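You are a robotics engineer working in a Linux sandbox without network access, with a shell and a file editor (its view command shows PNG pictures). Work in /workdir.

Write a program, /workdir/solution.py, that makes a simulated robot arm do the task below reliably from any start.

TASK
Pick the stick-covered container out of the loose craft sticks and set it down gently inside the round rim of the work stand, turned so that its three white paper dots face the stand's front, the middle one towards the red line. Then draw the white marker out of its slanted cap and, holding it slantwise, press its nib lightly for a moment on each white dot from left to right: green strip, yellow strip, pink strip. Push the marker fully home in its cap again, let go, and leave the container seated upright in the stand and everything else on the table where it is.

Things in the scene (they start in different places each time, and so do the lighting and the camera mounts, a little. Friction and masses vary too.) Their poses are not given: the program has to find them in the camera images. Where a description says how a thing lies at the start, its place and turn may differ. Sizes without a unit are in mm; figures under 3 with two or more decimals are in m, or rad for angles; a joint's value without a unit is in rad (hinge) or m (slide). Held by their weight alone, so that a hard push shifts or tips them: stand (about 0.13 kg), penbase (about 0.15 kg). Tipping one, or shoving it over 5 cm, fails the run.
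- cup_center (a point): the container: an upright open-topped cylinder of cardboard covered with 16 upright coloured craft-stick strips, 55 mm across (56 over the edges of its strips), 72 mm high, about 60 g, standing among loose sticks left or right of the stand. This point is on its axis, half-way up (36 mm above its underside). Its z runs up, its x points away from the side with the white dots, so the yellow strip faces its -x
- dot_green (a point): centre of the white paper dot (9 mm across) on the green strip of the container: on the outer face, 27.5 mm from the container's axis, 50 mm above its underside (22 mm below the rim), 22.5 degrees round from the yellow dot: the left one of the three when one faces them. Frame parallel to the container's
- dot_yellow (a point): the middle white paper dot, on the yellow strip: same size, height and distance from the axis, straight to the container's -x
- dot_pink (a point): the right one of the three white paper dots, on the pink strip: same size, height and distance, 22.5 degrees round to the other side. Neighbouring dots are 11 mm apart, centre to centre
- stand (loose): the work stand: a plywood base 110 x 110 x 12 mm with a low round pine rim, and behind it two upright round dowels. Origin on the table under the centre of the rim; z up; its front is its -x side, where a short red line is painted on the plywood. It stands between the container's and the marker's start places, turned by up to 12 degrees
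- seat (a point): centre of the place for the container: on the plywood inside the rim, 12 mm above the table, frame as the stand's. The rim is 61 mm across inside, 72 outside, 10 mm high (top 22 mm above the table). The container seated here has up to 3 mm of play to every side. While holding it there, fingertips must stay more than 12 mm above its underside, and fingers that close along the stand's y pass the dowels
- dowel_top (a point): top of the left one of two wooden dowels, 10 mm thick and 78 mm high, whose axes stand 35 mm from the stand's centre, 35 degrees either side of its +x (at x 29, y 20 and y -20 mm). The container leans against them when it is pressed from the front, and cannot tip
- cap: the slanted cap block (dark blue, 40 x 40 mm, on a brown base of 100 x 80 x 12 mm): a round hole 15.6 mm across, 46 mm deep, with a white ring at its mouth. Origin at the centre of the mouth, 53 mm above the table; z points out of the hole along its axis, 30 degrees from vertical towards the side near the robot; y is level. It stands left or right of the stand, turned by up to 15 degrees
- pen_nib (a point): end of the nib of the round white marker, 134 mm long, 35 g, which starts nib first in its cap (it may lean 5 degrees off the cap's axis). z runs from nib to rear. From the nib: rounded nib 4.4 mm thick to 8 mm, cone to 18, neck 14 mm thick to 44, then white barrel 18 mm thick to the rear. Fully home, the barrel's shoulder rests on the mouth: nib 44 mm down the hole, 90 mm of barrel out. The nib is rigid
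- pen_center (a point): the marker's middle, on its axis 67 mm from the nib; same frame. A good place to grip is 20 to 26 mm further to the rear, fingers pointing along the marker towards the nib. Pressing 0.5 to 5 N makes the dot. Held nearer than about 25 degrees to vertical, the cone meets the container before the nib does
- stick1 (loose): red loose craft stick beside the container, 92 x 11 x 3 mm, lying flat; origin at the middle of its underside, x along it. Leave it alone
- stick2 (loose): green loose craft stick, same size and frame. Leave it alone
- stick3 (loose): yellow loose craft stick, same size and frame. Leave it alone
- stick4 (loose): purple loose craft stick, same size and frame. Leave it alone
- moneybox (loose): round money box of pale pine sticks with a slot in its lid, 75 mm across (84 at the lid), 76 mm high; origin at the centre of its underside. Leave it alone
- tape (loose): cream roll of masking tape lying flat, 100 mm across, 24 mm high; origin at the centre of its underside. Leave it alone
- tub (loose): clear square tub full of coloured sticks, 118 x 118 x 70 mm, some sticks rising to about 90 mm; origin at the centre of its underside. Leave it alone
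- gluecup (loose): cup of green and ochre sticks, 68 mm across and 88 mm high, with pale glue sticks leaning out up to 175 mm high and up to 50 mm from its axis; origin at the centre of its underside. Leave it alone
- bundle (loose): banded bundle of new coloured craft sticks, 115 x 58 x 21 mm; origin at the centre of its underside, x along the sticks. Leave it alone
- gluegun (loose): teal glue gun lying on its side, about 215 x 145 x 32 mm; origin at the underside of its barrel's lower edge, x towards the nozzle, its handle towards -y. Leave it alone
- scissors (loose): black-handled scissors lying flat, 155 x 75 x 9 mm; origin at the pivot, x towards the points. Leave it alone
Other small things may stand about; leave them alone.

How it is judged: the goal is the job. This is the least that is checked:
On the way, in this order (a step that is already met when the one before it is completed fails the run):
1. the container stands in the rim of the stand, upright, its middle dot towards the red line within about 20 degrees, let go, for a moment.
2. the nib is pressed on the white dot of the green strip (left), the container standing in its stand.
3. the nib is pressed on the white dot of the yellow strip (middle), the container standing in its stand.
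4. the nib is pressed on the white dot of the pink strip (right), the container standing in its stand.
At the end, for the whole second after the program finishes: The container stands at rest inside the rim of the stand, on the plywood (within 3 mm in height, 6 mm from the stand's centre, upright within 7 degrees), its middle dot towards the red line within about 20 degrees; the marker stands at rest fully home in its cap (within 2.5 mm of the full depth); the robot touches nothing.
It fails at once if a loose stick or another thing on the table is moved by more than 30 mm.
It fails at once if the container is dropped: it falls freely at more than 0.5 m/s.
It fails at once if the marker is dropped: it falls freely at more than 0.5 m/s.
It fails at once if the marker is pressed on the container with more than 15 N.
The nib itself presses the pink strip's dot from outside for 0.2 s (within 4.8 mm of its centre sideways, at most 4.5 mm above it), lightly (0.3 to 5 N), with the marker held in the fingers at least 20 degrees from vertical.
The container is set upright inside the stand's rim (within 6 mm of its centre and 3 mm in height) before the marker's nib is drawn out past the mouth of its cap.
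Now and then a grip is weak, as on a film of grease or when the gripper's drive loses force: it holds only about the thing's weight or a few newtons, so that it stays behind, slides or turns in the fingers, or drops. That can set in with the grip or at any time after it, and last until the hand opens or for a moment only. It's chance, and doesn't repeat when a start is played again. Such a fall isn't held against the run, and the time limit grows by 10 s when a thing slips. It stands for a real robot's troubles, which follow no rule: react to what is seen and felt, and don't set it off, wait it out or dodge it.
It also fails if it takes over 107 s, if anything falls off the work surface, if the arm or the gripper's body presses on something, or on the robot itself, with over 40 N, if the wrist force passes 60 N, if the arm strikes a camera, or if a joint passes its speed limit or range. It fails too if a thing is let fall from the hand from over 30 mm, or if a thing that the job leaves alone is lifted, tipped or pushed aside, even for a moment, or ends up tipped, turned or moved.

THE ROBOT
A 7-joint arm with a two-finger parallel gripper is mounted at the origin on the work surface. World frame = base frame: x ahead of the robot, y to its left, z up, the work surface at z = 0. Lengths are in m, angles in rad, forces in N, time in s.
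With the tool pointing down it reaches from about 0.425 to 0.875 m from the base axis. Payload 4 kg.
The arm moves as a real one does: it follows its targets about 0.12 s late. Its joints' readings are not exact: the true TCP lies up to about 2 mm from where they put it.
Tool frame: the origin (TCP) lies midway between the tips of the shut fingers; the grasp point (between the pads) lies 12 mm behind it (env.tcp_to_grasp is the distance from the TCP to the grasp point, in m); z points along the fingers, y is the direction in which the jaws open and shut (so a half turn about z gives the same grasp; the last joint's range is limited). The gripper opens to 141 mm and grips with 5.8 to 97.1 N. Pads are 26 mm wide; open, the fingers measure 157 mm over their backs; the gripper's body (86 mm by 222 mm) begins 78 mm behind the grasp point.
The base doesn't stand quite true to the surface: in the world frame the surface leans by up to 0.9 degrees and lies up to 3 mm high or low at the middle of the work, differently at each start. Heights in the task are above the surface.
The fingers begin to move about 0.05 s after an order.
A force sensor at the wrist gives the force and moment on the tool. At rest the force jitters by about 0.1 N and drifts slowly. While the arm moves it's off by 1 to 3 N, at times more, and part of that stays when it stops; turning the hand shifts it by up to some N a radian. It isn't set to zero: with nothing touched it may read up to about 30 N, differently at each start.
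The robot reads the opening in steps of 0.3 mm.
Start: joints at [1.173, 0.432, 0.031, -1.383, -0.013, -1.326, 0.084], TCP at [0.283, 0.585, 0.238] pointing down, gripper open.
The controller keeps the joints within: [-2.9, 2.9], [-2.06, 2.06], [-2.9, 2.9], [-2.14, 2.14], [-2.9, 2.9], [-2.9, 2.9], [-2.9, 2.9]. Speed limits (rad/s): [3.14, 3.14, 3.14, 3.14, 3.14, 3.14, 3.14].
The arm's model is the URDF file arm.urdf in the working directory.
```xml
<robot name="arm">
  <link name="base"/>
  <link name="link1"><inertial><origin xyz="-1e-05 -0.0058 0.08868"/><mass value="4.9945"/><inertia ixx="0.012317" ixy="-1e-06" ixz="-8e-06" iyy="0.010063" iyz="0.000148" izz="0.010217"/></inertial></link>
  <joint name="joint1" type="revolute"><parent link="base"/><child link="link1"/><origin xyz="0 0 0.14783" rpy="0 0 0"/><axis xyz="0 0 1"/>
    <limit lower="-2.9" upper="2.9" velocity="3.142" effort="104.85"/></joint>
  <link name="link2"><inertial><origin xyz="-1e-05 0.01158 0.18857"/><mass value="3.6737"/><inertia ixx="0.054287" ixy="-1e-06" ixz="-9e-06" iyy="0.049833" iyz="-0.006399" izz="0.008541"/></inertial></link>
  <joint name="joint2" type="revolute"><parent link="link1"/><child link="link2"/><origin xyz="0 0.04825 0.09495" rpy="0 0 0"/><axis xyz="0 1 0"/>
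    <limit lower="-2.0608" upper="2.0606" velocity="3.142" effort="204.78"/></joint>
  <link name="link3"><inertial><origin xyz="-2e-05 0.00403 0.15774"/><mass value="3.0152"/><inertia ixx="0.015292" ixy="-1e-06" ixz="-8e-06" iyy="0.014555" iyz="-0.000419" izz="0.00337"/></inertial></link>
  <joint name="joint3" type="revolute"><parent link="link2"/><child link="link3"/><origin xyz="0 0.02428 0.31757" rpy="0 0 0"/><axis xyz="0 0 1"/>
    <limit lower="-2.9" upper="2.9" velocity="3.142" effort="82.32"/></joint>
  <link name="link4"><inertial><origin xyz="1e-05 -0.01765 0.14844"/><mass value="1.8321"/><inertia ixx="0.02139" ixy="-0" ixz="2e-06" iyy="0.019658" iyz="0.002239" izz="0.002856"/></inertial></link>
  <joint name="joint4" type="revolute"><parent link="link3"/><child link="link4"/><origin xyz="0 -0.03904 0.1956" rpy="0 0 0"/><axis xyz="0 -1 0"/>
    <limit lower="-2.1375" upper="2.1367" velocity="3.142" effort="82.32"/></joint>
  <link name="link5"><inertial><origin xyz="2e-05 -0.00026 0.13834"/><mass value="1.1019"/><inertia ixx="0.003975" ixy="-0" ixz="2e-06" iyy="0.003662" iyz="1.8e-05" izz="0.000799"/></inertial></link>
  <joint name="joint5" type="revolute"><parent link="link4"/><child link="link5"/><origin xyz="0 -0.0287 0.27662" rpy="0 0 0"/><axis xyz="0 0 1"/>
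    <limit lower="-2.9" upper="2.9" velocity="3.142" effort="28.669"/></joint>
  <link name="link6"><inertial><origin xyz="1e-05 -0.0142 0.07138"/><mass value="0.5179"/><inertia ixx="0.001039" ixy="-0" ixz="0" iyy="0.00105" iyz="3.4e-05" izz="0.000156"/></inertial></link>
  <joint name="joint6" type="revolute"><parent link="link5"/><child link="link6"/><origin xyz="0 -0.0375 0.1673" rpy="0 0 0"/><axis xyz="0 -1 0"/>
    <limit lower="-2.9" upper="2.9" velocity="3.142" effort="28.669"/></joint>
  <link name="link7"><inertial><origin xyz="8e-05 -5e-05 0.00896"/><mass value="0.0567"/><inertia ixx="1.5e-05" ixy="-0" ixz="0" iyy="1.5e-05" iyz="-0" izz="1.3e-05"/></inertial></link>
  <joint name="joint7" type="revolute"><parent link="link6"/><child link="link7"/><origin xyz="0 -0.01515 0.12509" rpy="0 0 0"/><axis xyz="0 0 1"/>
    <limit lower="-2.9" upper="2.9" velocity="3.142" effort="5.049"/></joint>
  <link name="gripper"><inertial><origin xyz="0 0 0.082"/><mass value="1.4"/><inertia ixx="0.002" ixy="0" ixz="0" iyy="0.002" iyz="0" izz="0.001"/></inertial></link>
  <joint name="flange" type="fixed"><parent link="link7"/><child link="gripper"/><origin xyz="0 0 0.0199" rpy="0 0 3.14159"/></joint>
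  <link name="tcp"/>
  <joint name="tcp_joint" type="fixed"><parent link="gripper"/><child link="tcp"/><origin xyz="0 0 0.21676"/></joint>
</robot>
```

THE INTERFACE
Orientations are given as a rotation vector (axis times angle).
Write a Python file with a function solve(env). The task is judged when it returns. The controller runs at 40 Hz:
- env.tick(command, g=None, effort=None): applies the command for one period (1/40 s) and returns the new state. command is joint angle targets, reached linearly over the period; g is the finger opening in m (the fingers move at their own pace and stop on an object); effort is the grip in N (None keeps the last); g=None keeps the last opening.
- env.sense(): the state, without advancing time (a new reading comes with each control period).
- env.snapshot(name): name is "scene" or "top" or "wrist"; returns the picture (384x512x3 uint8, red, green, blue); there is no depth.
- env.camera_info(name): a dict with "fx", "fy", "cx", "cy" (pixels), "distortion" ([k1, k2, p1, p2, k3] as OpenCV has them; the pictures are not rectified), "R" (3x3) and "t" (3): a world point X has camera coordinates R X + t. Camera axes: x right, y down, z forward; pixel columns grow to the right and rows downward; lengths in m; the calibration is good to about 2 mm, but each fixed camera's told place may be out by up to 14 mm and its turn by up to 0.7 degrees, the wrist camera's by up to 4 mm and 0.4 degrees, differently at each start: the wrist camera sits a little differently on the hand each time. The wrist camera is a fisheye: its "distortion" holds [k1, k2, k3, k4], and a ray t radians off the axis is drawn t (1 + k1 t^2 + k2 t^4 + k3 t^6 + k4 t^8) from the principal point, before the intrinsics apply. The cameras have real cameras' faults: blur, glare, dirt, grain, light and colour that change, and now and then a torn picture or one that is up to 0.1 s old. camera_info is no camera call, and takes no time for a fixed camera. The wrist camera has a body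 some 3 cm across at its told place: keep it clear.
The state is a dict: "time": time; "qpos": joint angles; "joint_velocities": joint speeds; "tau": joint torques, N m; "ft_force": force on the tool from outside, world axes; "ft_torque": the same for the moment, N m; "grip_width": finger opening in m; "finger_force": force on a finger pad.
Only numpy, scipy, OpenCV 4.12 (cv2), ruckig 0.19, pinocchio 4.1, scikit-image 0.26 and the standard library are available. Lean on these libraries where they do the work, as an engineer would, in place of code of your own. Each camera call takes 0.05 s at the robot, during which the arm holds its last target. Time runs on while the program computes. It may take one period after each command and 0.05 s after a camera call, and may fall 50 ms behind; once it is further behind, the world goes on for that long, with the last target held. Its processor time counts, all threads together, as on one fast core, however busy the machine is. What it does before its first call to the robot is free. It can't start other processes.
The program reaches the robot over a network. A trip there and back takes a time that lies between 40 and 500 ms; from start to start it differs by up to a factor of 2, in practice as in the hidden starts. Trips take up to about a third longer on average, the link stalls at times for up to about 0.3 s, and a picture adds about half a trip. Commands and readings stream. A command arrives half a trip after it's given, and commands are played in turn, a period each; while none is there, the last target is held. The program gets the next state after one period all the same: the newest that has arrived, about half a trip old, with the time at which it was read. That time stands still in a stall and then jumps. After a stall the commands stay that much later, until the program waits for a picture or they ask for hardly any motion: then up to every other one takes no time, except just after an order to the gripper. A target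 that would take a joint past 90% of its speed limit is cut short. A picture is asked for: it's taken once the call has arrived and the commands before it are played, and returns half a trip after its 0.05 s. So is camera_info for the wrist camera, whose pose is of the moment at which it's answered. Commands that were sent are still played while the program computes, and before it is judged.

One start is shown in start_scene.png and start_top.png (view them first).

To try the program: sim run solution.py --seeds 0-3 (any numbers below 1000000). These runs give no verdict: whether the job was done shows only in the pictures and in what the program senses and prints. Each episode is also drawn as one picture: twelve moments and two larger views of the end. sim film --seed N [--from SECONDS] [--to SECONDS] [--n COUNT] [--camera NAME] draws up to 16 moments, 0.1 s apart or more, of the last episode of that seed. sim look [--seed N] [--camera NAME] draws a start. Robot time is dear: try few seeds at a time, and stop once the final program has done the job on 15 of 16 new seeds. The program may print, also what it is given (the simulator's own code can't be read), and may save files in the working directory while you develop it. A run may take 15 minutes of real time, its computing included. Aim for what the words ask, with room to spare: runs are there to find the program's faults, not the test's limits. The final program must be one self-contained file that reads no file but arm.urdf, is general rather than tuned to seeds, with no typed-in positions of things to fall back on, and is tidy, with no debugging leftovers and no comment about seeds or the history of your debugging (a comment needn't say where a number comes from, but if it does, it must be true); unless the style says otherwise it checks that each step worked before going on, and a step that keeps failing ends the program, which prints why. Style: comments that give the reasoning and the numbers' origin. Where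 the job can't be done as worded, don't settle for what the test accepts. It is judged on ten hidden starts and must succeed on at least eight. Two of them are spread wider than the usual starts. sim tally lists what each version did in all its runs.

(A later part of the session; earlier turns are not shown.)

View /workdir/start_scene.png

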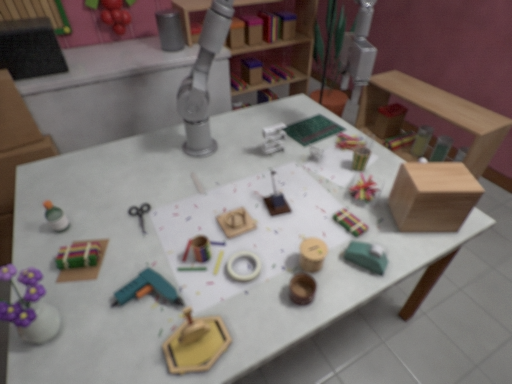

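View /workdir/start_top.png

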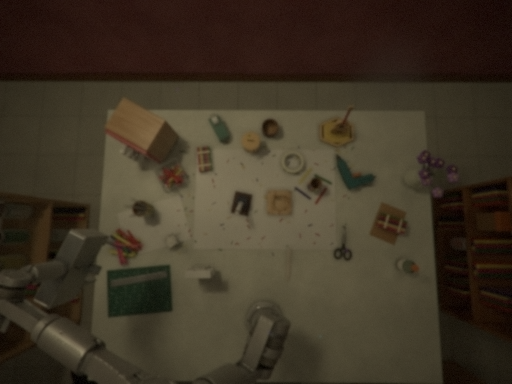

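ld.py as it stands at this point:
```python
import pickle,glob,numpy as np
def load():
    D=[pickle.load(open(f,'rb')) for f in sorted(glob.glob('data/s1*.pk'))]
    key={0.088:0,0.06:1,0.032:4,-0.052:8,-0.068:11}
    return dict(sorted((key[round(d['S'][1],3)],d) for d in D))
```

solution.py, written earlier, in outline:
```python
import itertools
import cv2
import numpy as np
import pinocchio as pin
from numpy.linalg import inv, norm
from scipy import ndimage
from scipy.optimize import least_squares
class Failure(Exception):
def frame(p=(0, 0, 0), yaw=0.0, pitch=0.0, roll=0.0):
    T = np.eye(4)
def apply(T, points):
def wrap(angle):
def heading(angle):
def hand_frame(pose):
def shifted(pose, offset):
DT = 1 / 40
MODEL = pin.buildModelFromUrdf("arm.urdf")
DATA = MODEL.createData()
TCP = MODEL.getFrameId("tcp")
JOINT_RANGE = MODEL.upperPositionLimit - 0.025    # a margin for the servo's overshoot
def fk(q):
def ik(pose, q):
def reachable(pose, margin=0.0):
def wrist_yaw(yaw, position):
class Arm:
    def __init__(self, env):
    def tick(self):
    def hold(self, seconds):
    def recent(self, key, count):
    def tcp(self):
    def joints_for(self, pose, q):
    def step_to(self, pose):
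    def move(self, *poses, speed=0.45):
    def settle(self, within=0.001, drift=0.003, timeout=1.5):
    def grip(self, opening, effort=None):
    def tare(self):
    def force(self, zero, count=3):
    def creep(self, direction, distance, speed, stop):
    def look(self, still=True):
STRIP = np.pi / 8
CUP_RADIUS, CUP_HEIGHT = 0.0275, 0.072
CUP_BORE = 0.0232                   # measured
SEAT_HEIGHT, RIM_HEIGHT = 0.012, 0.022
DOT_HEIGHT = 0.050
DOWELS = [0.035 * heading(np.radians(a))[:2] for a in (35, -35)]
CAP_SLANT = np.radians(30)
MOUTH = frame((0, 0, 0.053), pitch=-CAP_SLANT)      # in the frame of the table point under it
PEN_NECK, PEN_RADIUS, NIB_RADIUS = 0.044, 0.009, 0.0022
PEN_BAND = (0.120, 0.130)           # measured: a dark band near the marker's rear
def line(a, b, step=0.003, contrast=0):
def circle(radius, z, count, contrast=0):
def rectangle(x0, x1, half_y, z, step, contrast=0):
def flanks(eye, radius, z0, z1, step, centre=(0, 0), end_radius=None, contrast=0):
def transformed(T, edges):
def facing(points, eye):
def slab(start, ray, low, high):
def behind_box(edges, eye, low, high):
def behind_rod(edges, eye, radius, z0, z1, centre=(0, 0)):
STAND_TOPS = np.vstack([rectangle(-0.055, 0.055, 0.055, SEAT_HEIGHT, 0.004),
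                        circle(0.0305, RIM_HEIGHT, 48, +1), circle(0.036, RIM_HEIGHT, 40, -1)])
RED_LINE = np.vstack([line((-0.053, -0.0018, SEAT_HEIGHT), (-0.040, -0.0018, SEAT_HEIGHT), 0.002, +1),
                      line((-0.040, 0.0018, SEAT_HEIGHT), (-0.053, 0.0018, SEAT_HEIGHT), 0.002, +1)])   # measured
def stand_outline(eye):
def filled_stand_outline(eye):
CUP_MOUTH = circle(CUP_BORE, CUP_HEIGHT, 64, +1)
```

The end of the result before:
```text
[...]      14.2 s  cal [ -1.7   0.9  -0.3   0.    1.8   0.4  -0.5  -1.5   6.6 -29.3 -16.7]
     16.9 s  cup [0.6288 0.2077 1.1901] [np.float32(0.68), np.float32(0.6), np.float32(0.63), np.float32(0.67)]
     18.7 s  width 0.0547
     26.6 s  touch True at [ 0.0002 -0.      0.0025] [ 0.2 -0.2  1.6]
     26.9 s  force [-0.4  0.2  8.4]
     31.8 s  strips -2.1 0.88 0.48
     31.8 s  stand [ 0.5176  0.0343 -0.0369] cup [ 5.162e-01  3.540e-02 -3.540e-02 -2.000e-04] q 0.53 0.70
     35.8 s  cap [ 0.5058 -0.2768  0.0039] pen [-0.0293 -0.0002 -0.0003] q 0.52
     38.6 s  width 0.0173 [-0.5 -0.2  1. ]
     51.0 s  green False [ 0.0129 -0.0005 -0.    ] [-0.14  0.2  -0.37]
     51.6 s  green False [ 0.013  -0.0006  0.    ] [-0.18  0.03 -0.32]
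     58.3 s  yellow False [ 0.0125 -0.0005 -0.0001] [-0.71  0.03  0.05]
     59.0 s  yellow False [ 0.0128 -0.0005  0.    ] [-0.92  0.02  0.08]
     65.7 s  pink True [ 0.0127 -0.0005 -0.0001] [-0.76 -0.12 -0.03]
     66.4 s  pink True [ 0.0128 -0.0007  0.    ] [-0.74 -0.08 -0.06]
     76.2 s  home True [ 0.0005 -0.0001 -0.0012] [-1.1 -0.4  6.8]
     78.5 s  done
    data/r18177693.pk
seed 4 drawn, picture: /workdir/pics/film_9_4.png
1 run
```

```bash
cd /workdir; cat > show.py <<'E'
import sys,pickle,cv2,numpy as np
L=pickle.load(open(sys.argv[1],'rb')); t0=float(sys.argv[2]) if len(sys.argv)>2 else 0; t1=float(sys.argv[3]) if len(sys.argv)>3 else 999
S=[s for s in L['snaps'] if s[0]=='wrist' and t0<=s[2]['time']<=t1]
I=[]
for n,im,s in S:
    i=cv2.resize(im[110:260,195:345,::-1],None,fx=3,fy=3,interpolation=cv2.INTER_CUBIC); cv2.putText(i,'%.1f'%s['time'],(5,20),0,.7,(0,0,255),2); I.append(i)
while len(I)%4: I.append(0*I[0])
cv2.imwrite('m.png',np.vstack([np.hstack(I[k:k+4]) for k in range(0,len(I),4)]))
E
cat > plot.py <<'E'
import sys,pickle,cv2,numpy as np
from solution import fk
L=pickle.load(open(sys.argv[1],'rb')); rows=[]
for a in sys.argv[2:]:
    t0,t1=map(float,a.split(','))
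    K=[k for k in L['ticks'] if t0<=k[2]['time']<=t1]; t=np.array([k[2]['time'] for k in K])
    F=np.array([k[2]['ft_force'] for k in K]); P=np.array([fk(k[2]['qpos'])[:3,3] for k in K])*1e3; C=np.array([fk(k[0])[:3,3] for k in K])*1e3
    def pl(Ys,title):
        im=np.full((280,900,3),255,np.uint8); lo=min(Y.min() for Y in Ys);hi=max(Y.max() for Y in Ys)+1e-6
        X=lambda t:(t-t0)/(t1-t0)*850+45; Yf=lambda y:270-(y-lo)/(hi-lo)*255
        st=min(s for s in (.1,.2,.5,1,2,5,10,20,50,100) if (hi-lo)/s<12)
        for y in np.arange(np.ceil(lo/st)*st,hi,st): cv2.line(im,(45,int(Yf(y))),(899,int(Yf(y))),(220,)*3); cv2.putText(im,'%.1f'%y,(0,int(Yf(y))+4),0,.4,0)
        for x in np.arange(np.ceil(t0),t1): cv2.line(im,(int(X(x)),0),(int(X(x)),280),(220,)*3); cv2.putText(im,'%d'%x,(int(X(x)),278),0,.4,0)
        for j,Y in enumerate(Ys):
            for c in range(3): cv2.polylines(im,[np.c_[X(t),Yf(Y[:,c])].astype(np.int32)],False,tuple(int(v) for v in np.maximum([(0,0,255),(0,160,0),(255,0,0)][c],170*j)),1,cv2.LINE_AA)
        cv2.putText(im,title,(50,12),0,.5,0); return im
    rows.append(np.hstack([pl([F-F[:8].mean(0)],'F'),pl([P-P[0],C-P[0]],'mm')]))
cv2.imwrite('m2.png',np.vstack(rows))
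E
python3 show.py data/r18177693.pk 16; python3 plot.py data/r18177693.pk 23.8,28 37.5,42.5 45.8,52.5 53.3,60 70.5,77.5
```

View /workdir/m.png

View /workdir/m2.png

View /workdir/pics/film_9_4.png

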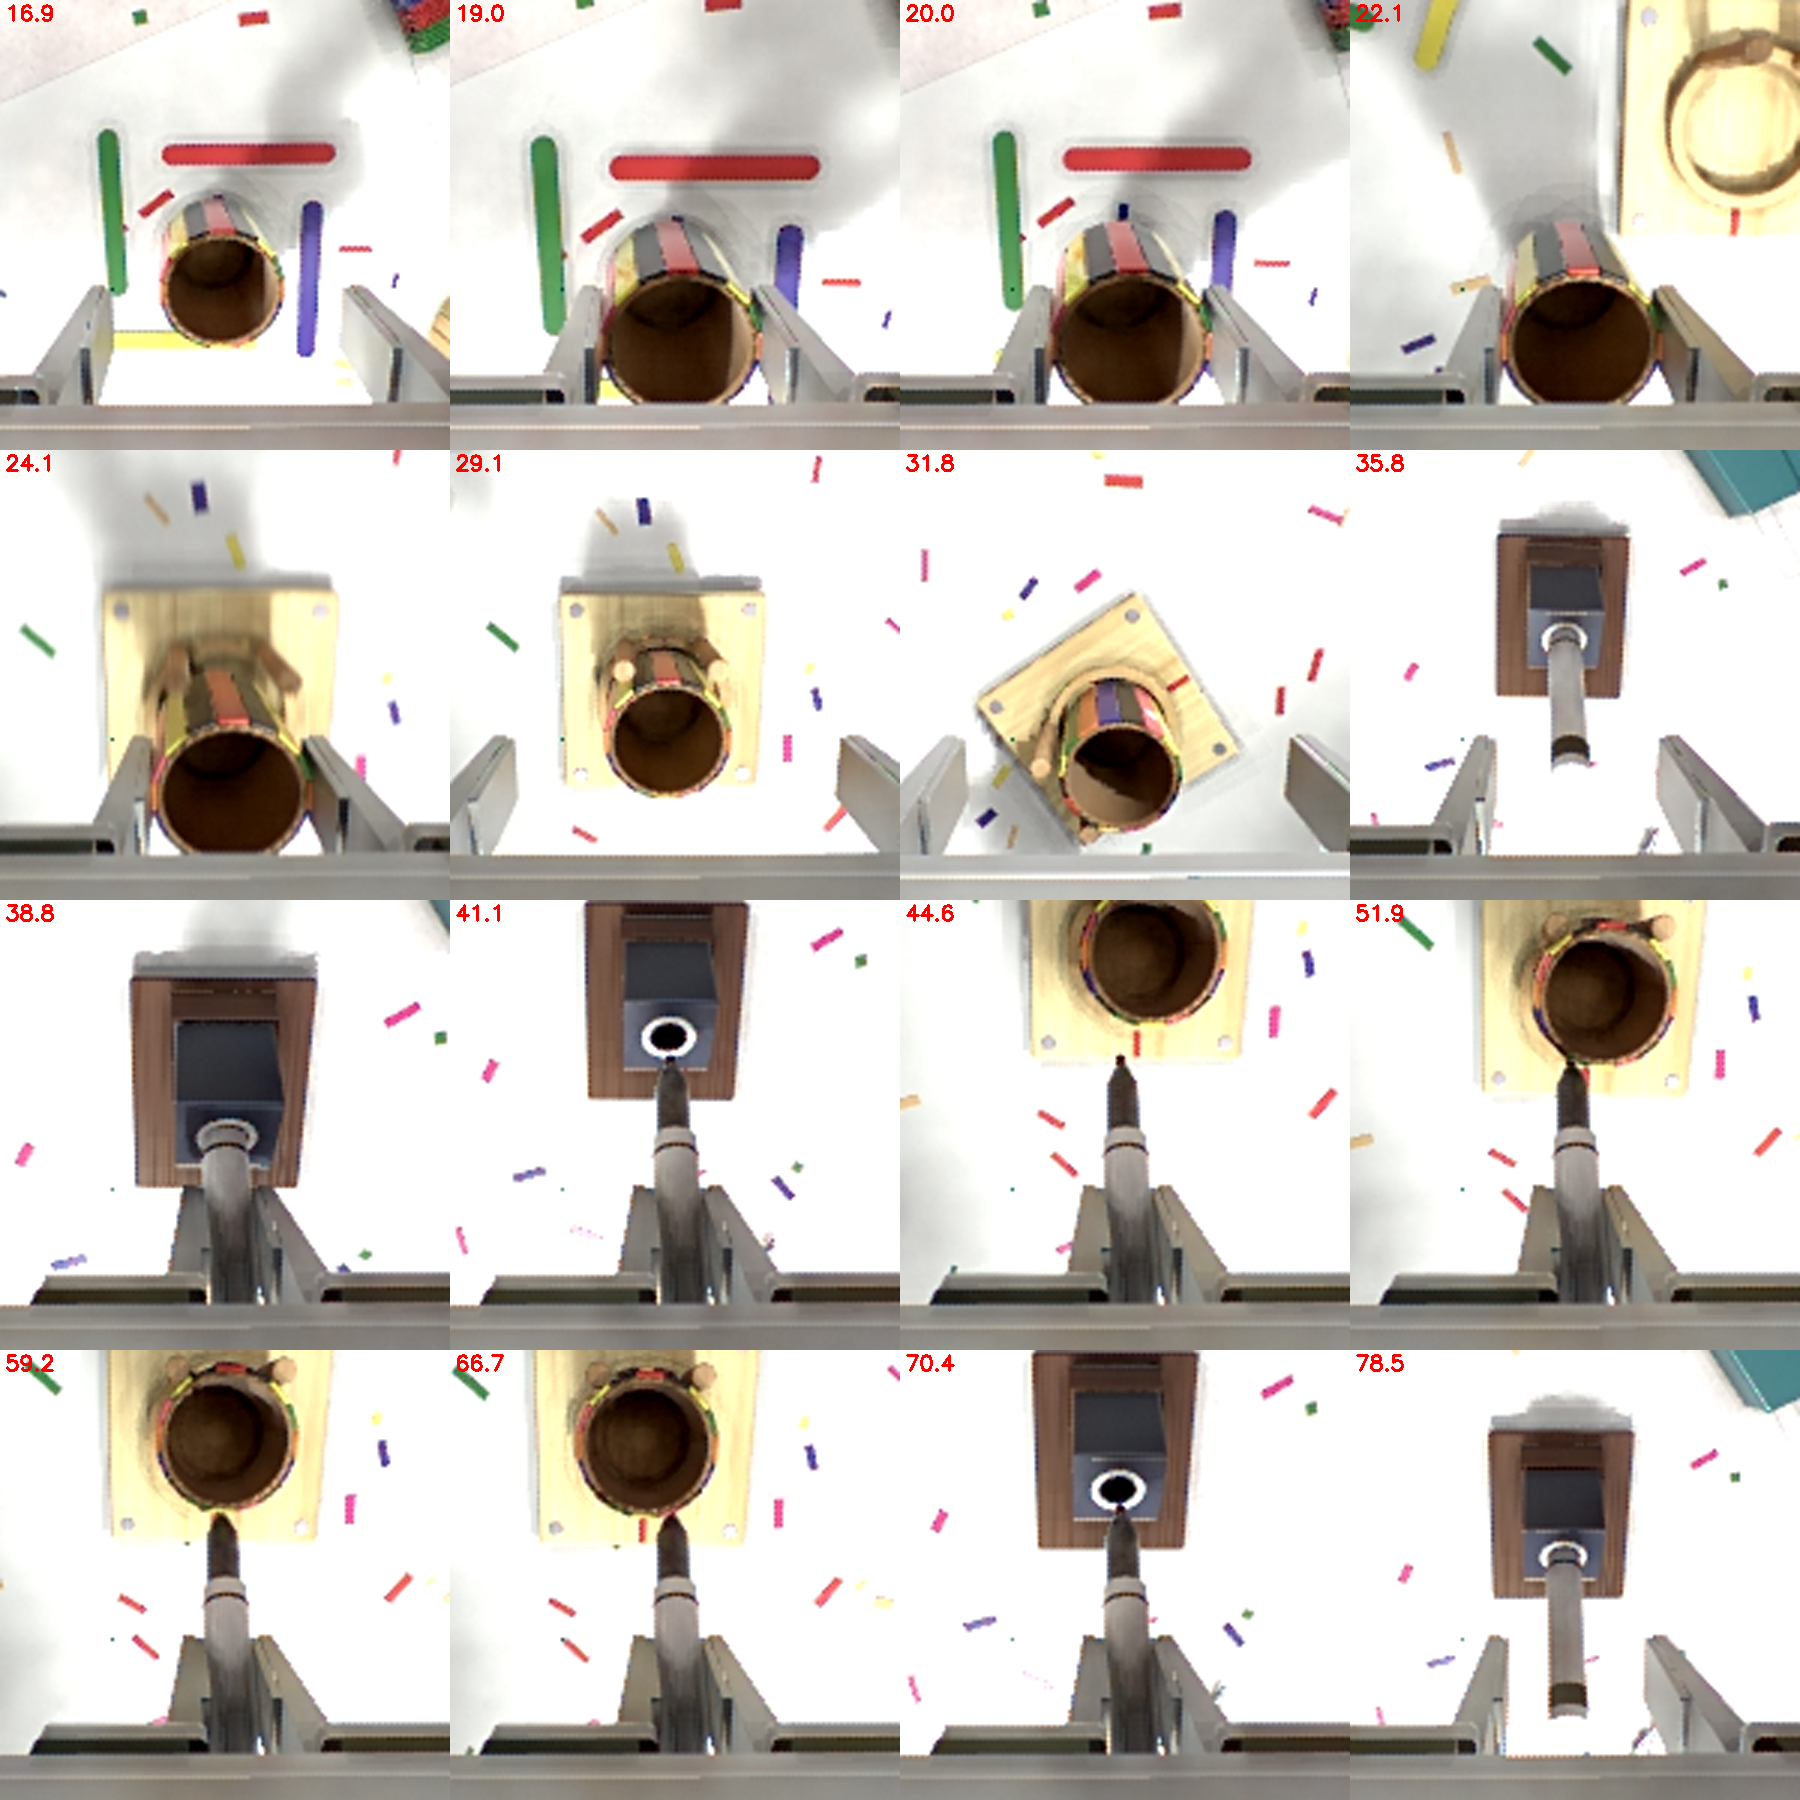

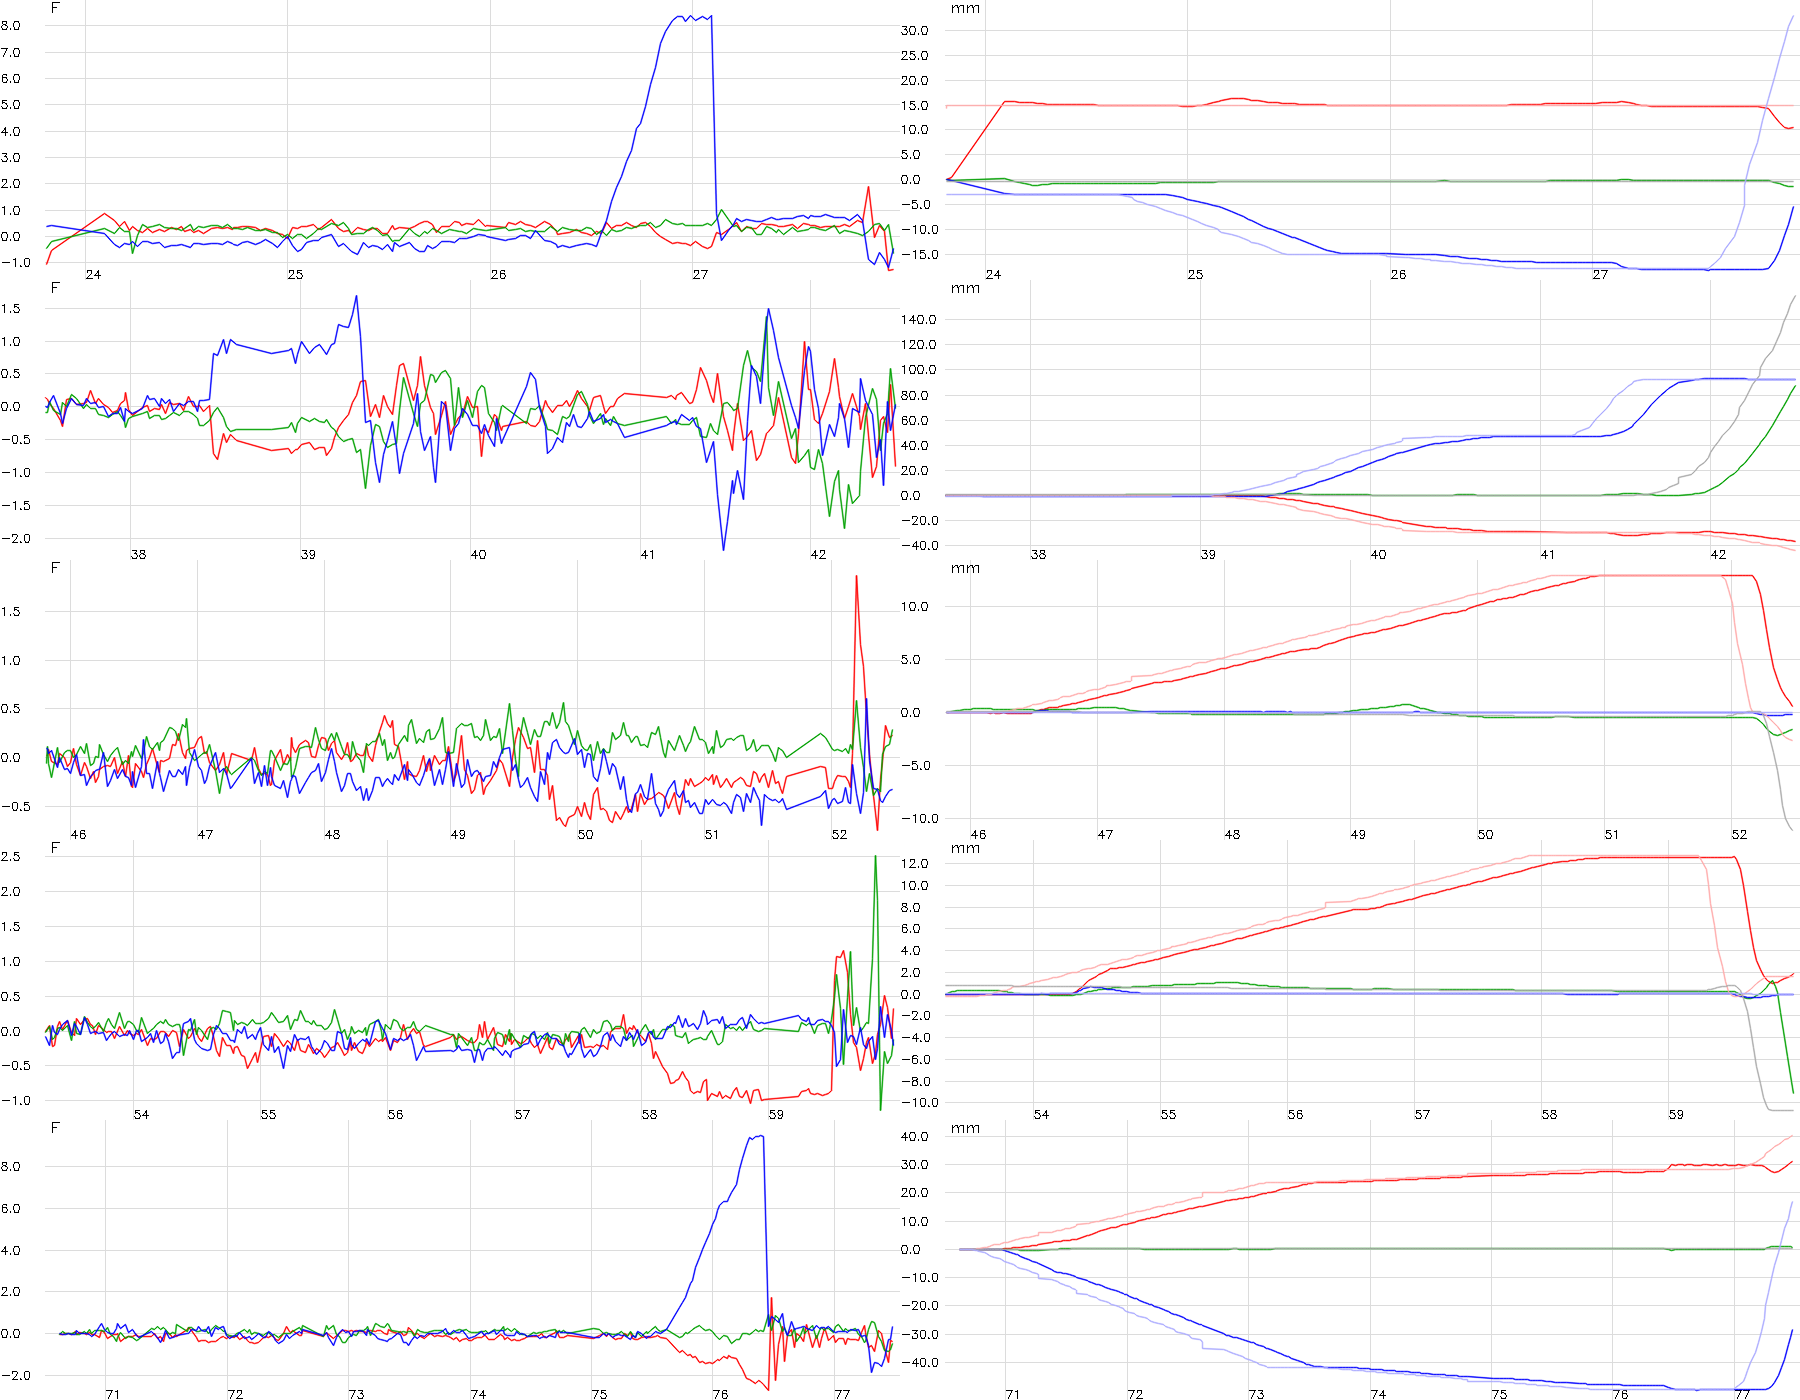

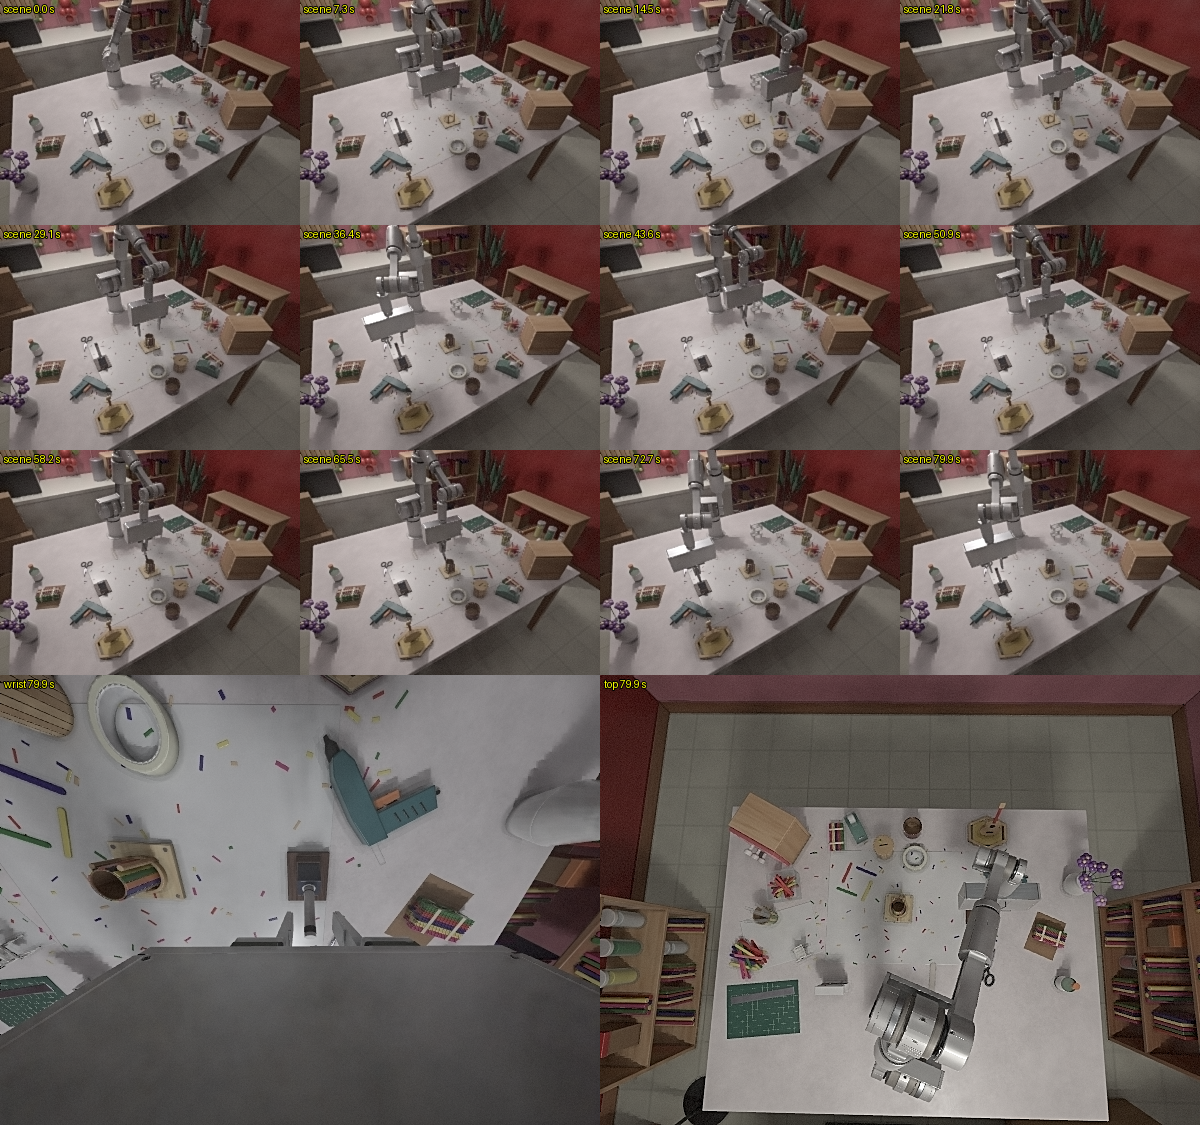

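```bash
cd /workdir; cat > rl.py <<'E'
from solution import *
import pickle,sys
np.set_printoptions(precision=1,suppress=True,linewidth=200)
def rl(f):
    L=pickle.load(open(f,'rb')); W=Vision(L['infos']['wrist'],L['s0']['qpos']); W.x=L['cal'].copy()
    V=[View(im,s['qpos'],s['grip_width']) for n,im,s in L['snaps'] if n=='wrist']
    for v,s in zip(V,[s for n,im,s in L['snaps'] if n=='wrist']): v.t=s['time']
    return L,W,V
def overlay(W,ts,v,size=100,k=5,c=None):
    uv=np.vstack([W.predict(t,v,t.T)[1] for t in ts]); c=np.round(uv.mean(0)) if c is None else np.array(c,float)
    im=cv2.resize(cv2.getRectSubPix(v.picture[...,::-1].copy(),(size+1,size+1),tuple(c)),None,fx=k,fy=k,interpolation=cv2.INTER_CUBIC)
    for p in (uv-c+size/2+.5)*k-.5: cv2.circle(im,tuple(np.round(p*8).astype(int)),8,(255,200,0) ,-1,cv2.LINE_AA,3)
    return im
E
cat > t6.py <<'E'
from rl import *
L,W,V=rl('data/r18177693.pk'); print([round(v.t,1) for v in V])
def free(o,x,vs,h=0,zs=.01):
    t=Thing(o,lambda x:frame((x[0],x[1],x[3]+h),x[2]),[*x[:3],0],[.01,.01,.1,zs],W.good_views(Thing(o,W.on_table,x[:3],[1,1,1]),vs,.6)); W.refine([t],reaches=(3,2,1.5,1.5)); return t
for n,o,x,vs in (('cap',cap_outline,L['cap'],V[:6]),('stand',stand_outline,L['stand'],V[:6]),('cup',cup_outline,[0.6288,0.2077,1.19],V[:6])):
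    t=free(o,np.array(x),vs); print(n,t.x*1e3,W.on_table(x)[2,3]*1e3)
    for v in t.views: print('   ',v.t,free(o,np.array(x),[v]).x*1e3)
for v in V[6:10]:
    t=Thing(cup_outline,lambda x:v.hand@frame((x[0],x[1],.05+x[3]),x[2],0,np.pi),[0,0,0,0],[.005,.005,.1,.005],[v]); W.refine([t],wobble=0,reaches=(3,2,1.5,1.5)); print('hand',v.t,t.x*1e3)
SH=np.vstack([circle(.009,.044,40)])
def held(eye):
    return np.vstack([flanks(eye,.0022,.002,.008,.0015,contrast=1),flanks(eye,.0028,.009,.0175,.0012,end_radius=.0068,contrast=1),flanks(eye,.007,.019,.042,.002,contrast=1),flanks(eye,.009,.046,.066,.003),SH[facing(SH,eye)>.3]])
print(L['pih'][:3]*1e3)
I=[]
for v in V[14:21]:
    t=Thing(held,lambda x:v.hand@L['pih']@frame((x[0],x[1],PEN_GRIP+x[2]),0,x[3],x[4])@frame((0,0,-PEN_GRIP)),[0]*5,[.002,.002,.002,.02,.01],[v]); 
    if len(I)==0: I.append(overlay(W,[t],v,90,c=(268,170)))
    W.refine([t],wobble=0,reaches=(3,2,1.5,1.5)); print('pen',v.t,t.x*1e3,(inv(v.hand)@t.T)[:3,3]*1e3,t.T[:3,3]*1e3)
    ts=[t]
    if 44<v.t<67:
        c=free(seated_cup_outline,L['cup'],[v],.012,.0005); s=free(filled_stand_outline,L['stand'],[v],0,.0005); ts+=[c,s]; print('      ',c.x*1e3,s.x*1e3)
    I.append(overlay(W,ts,v,90,c=(268,170)))
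cv2.imwrite('m.png',np.vstack([np.hstack(I[:4]),np.hstack(I[4:8])]))
E
python3 t6.py
```

View /workdir/m.png

```text
[4.7, 7.2, 9.4, 11.5, 14.2, 16.9, 19.0, 20.0, 22.1, 24.1, 29.1, 31.8, 35.8, 38.8, 41.1, 44.6, 51.9, 59.2, 66.7, 70.4, 78.5]
cap [ 506.  -277.     8.2   -1.9] -1.6685430055104964
    4.65 [ 506.1 -276.6    5.3   -0.8]
    7.1917 [ 505.2 -279.     8.9   -3.9]
stand [517.4  33.8 -46.    1. ] -0.10096950606825926
    7.1917 [517.4  33.9 -44.9   2.4]
    9.4167 [517.1  33.7 -44.7   2.1]
    11.5417 [517.3  33.3 -43.7  -1.1]
cup [ 628.9  207.4 1190.    -0.4] 0.40233081411893024
    7.1917 [ 629.3  209.6 1186.4   -2.4]
    11.5417 [ 628.8  207.3 1189.2   -1.3]
    14.1833 [ 628.8  207.2 1169.2   -0.6]
    16.9333 [ 628.7  206.2 1204.6   -2.1]
hand 18.975 [ -1.1  -0.9 -25.1   1.8]
hand 20.0 [ -1.1  -0.8 -27.1   1.9]
hand 22.125 [ -1.2  -0.3 -40.2   1.4]
hand 24.0667 [ -1.3  -0.4 -39.7   1.4]
[[ 765.7  -10.6 -643.1   56.2]
 [  -5.9 -999.9    9.5   -1. ]
 [-643.1   -3.5 -765.7   55. ]]
pen 41.1333 [-2.2  0.1  1.6  6.4 -2. ] [53.1 -0.8 55.5] [ 497.1 -276.9   61.2]
pen 44.6417 [-2.   0.1  1.8 -7.4 -0.2] [54.  -1.  54.4] [473.7  48.   60.9]
       [516.5  35.9 -35.4   0.1] [516.8  34.1 -47.9  -0.2]
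pen 51.9 [-2.   0.1  1.9 -8.6  0.5] [54.  -1.1 54.3] [496.6  47.3  60.9]
       [521.   35.4 -35.4   0. ] [520.1  34.2 -52.9   0.1]
pen 59.2167 [-1.9  0.1  2.  -9.5  0. ] [54.1 -1.  54.2] [493.8  35.9  61. ]
       [520.4  37.  -36.    0.1] [520.4  34.  -53.    0. ]
pen 66.6583 [ -1.9   0.1   1.9 -10.5  -1.2] [54.3 -1.  54.1] [495.7  24.2  60.9]
       [520.4  37.1 -35.6   0.1] [520.4  33.7 -54.2  -0. ]
pen 70.4167 [-2.2  0.   1.6  6.7 -1. ] [53.  -0.9 55.5] [ 498.  -277.1   60.1]
pen 78.5 [-0.4  2.7 -0.3  3.2  6.1] [55.9 -4.2 55.6] [ 542.4 -273.5   83.5]
```

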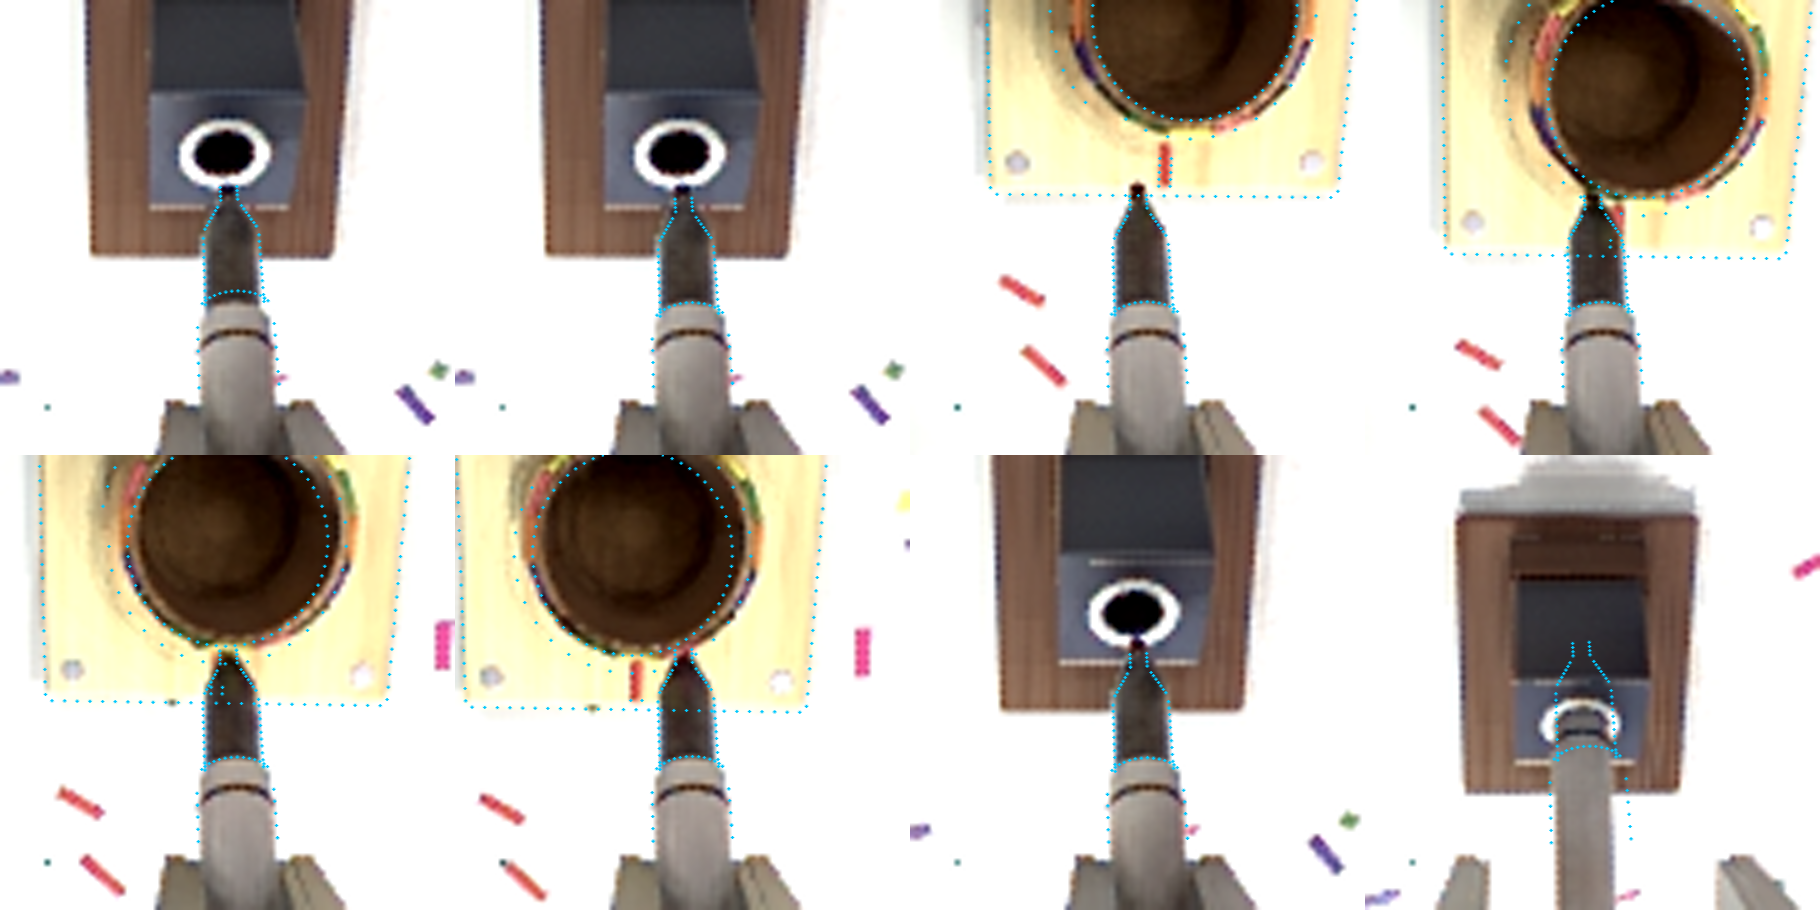

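```bash
cd /workdir; sed -i "s/rows.append(np.hstack(\[pl(\[F-F\[:8\].mean(0)\],'F'),/Q=np.array([k[2]['ft_torque'] for k in K])\/.27; rows.append(np.hstack([pl([F-F[:8].mean(0)],'F'),pl([Q-Q[:8].mean(0)],'torque\/.27'),/; s/(280,900,3)/(280,660,3)/; s/\*850+45/*610+45/" plot.py; python3 plot.py data/r18177693.pk 45.8,52.1 53.3,59.4 60.8,66.8 24.3,26.6
cat > t7.py <<'E'
from rl import *
from ld import load
class A: state={'time':0}
class V2(Vision):
    def project(s,P):
        k=s.distortion; s.distortion=k+[s.x[12],0,0,0]; u=Vision.project(s,P); s.distortion=k
        return (u-s.centre)*(1+s.x[11])+s.centre
    def grow(s): s.x=np.r_[s.x,0,0]; s.prior=np.r_[s.prior,0,0]; s.spread=np.r_[s.spread,.01,.02]
for s,d in load().items():
    j=Job.__new__(Job); j.say=lambda t:0; j.arm=A; W=j.vision=V2(d['w'],d['q0']); W.grow(); V=[View(im,q,.14) for im,q in d['views']]
    lay=best_layout(overhead_candidates(*d['top']))
    order=sorted('SCP',key=lambda n:-d[n][1]); k={n:order.index(n)*3 for n in 'SCP'}
    f,b=(0,2) if order[0]=='C' else (2,0)
    j.views=[V[k['P']+f],V[k['S']+1],V[k['S']+b],V[k['C']+b],V[k['C']+1]]
    j.identify(lay); T=[j.cap,j.stand,j.cup]
    for t in T: t.views=W.good_views(t,V,.6)
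    W.refine(T,True); print(s,W.x*1e3)
    for t in T:
        r=[]
        for v in t.views:
            u=Thing(t.outline,lambda x:W.on_table(x)@frame((0,0,x[3])),[*t.x,0],[*t.spread,.01],[v]); W.refine([u],wobble=0); r.append(u.x[3]*1e3)
        u=Thing(t.outline,lambda x:W.on_table(x)@frame((0,0,x[3])),[*t.x,0],[*t.spread,.01],t.views); W.refine([u])
        print('   dz',np.array(r),round(u.x[3]*1e3,1))
E
python3 t7.py
```

View /workdir/m2.png

```text
0 [ -2.5  -2.6   1.1  -0.6   5.8   1.5   1.7   3.4   8.6 215.9 -18.9   1.   -8.9]
   dz [-4.1 -3.8 -2.3  1.3  6.9] -0.9
   dz [-0.5 -1.9 -4.7  2.  -0.5  1.5  5.1] 0.6
   dz [-1.7 -1.3 -2.8  2.8] 0.1
1 [  0.4  -0.7  -1.2   2.6   5.9   1.   -1.   -7.6   2.1  -8.  -19.   -0.5   1.9]
   dz [ 0.2 -2.5 -1.4 -0.7  2.7 -1.5] -0.5
   dz [ 0.4 -2.6  1.1 -0.5 -1.7 -2.   1.7] -0.1
   dz [-1.6 -2.9  1.1  2.8] 0.3
4 [ -1.6   0.1  -0.2  -2.6   5.1   1.3  -0.2  -6.1   5.   11.1 -15.4   0.6  -3.3]
   dz [-2.4  1.8 -0.2  0.3] -0.1
   dz [ 0.3 -2.4 -0.2  0.6  2.7] 0.4
   dz [-5.7  0.3 -1.2 -1.5 -2.8] -0.6
8 [ -0.1  -1.4   0.   -0.7   1.4  -0.2   0.4   1.3   7.8 -73.9 -21.5  -1.1   3.1]
   dz [4.1 4.4 1.2 1.1 3.4] 1.5
   dz [-2.7 -1.9 -2.3  2.9  1.7 -0.1] -0.7
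   dz [-3.  -4.2 -5.6 -2.1 -5. ] -0.6
11 [ -2.5  -2.7  -1.8  -0.8   0.2  -0.   -1.1   8.9   5.2 -24.6 -20.3  -4.8   6.1]
   dz [ 6.5  3.9 -0.3  1.3] 1.1
   dz [-1.  -4.2 -0.8 -0.8  3.2  1.   2.6] -0.2
   dz [-7.1 -1.8 -2.5 -0.1 -3. ] -1.1
```

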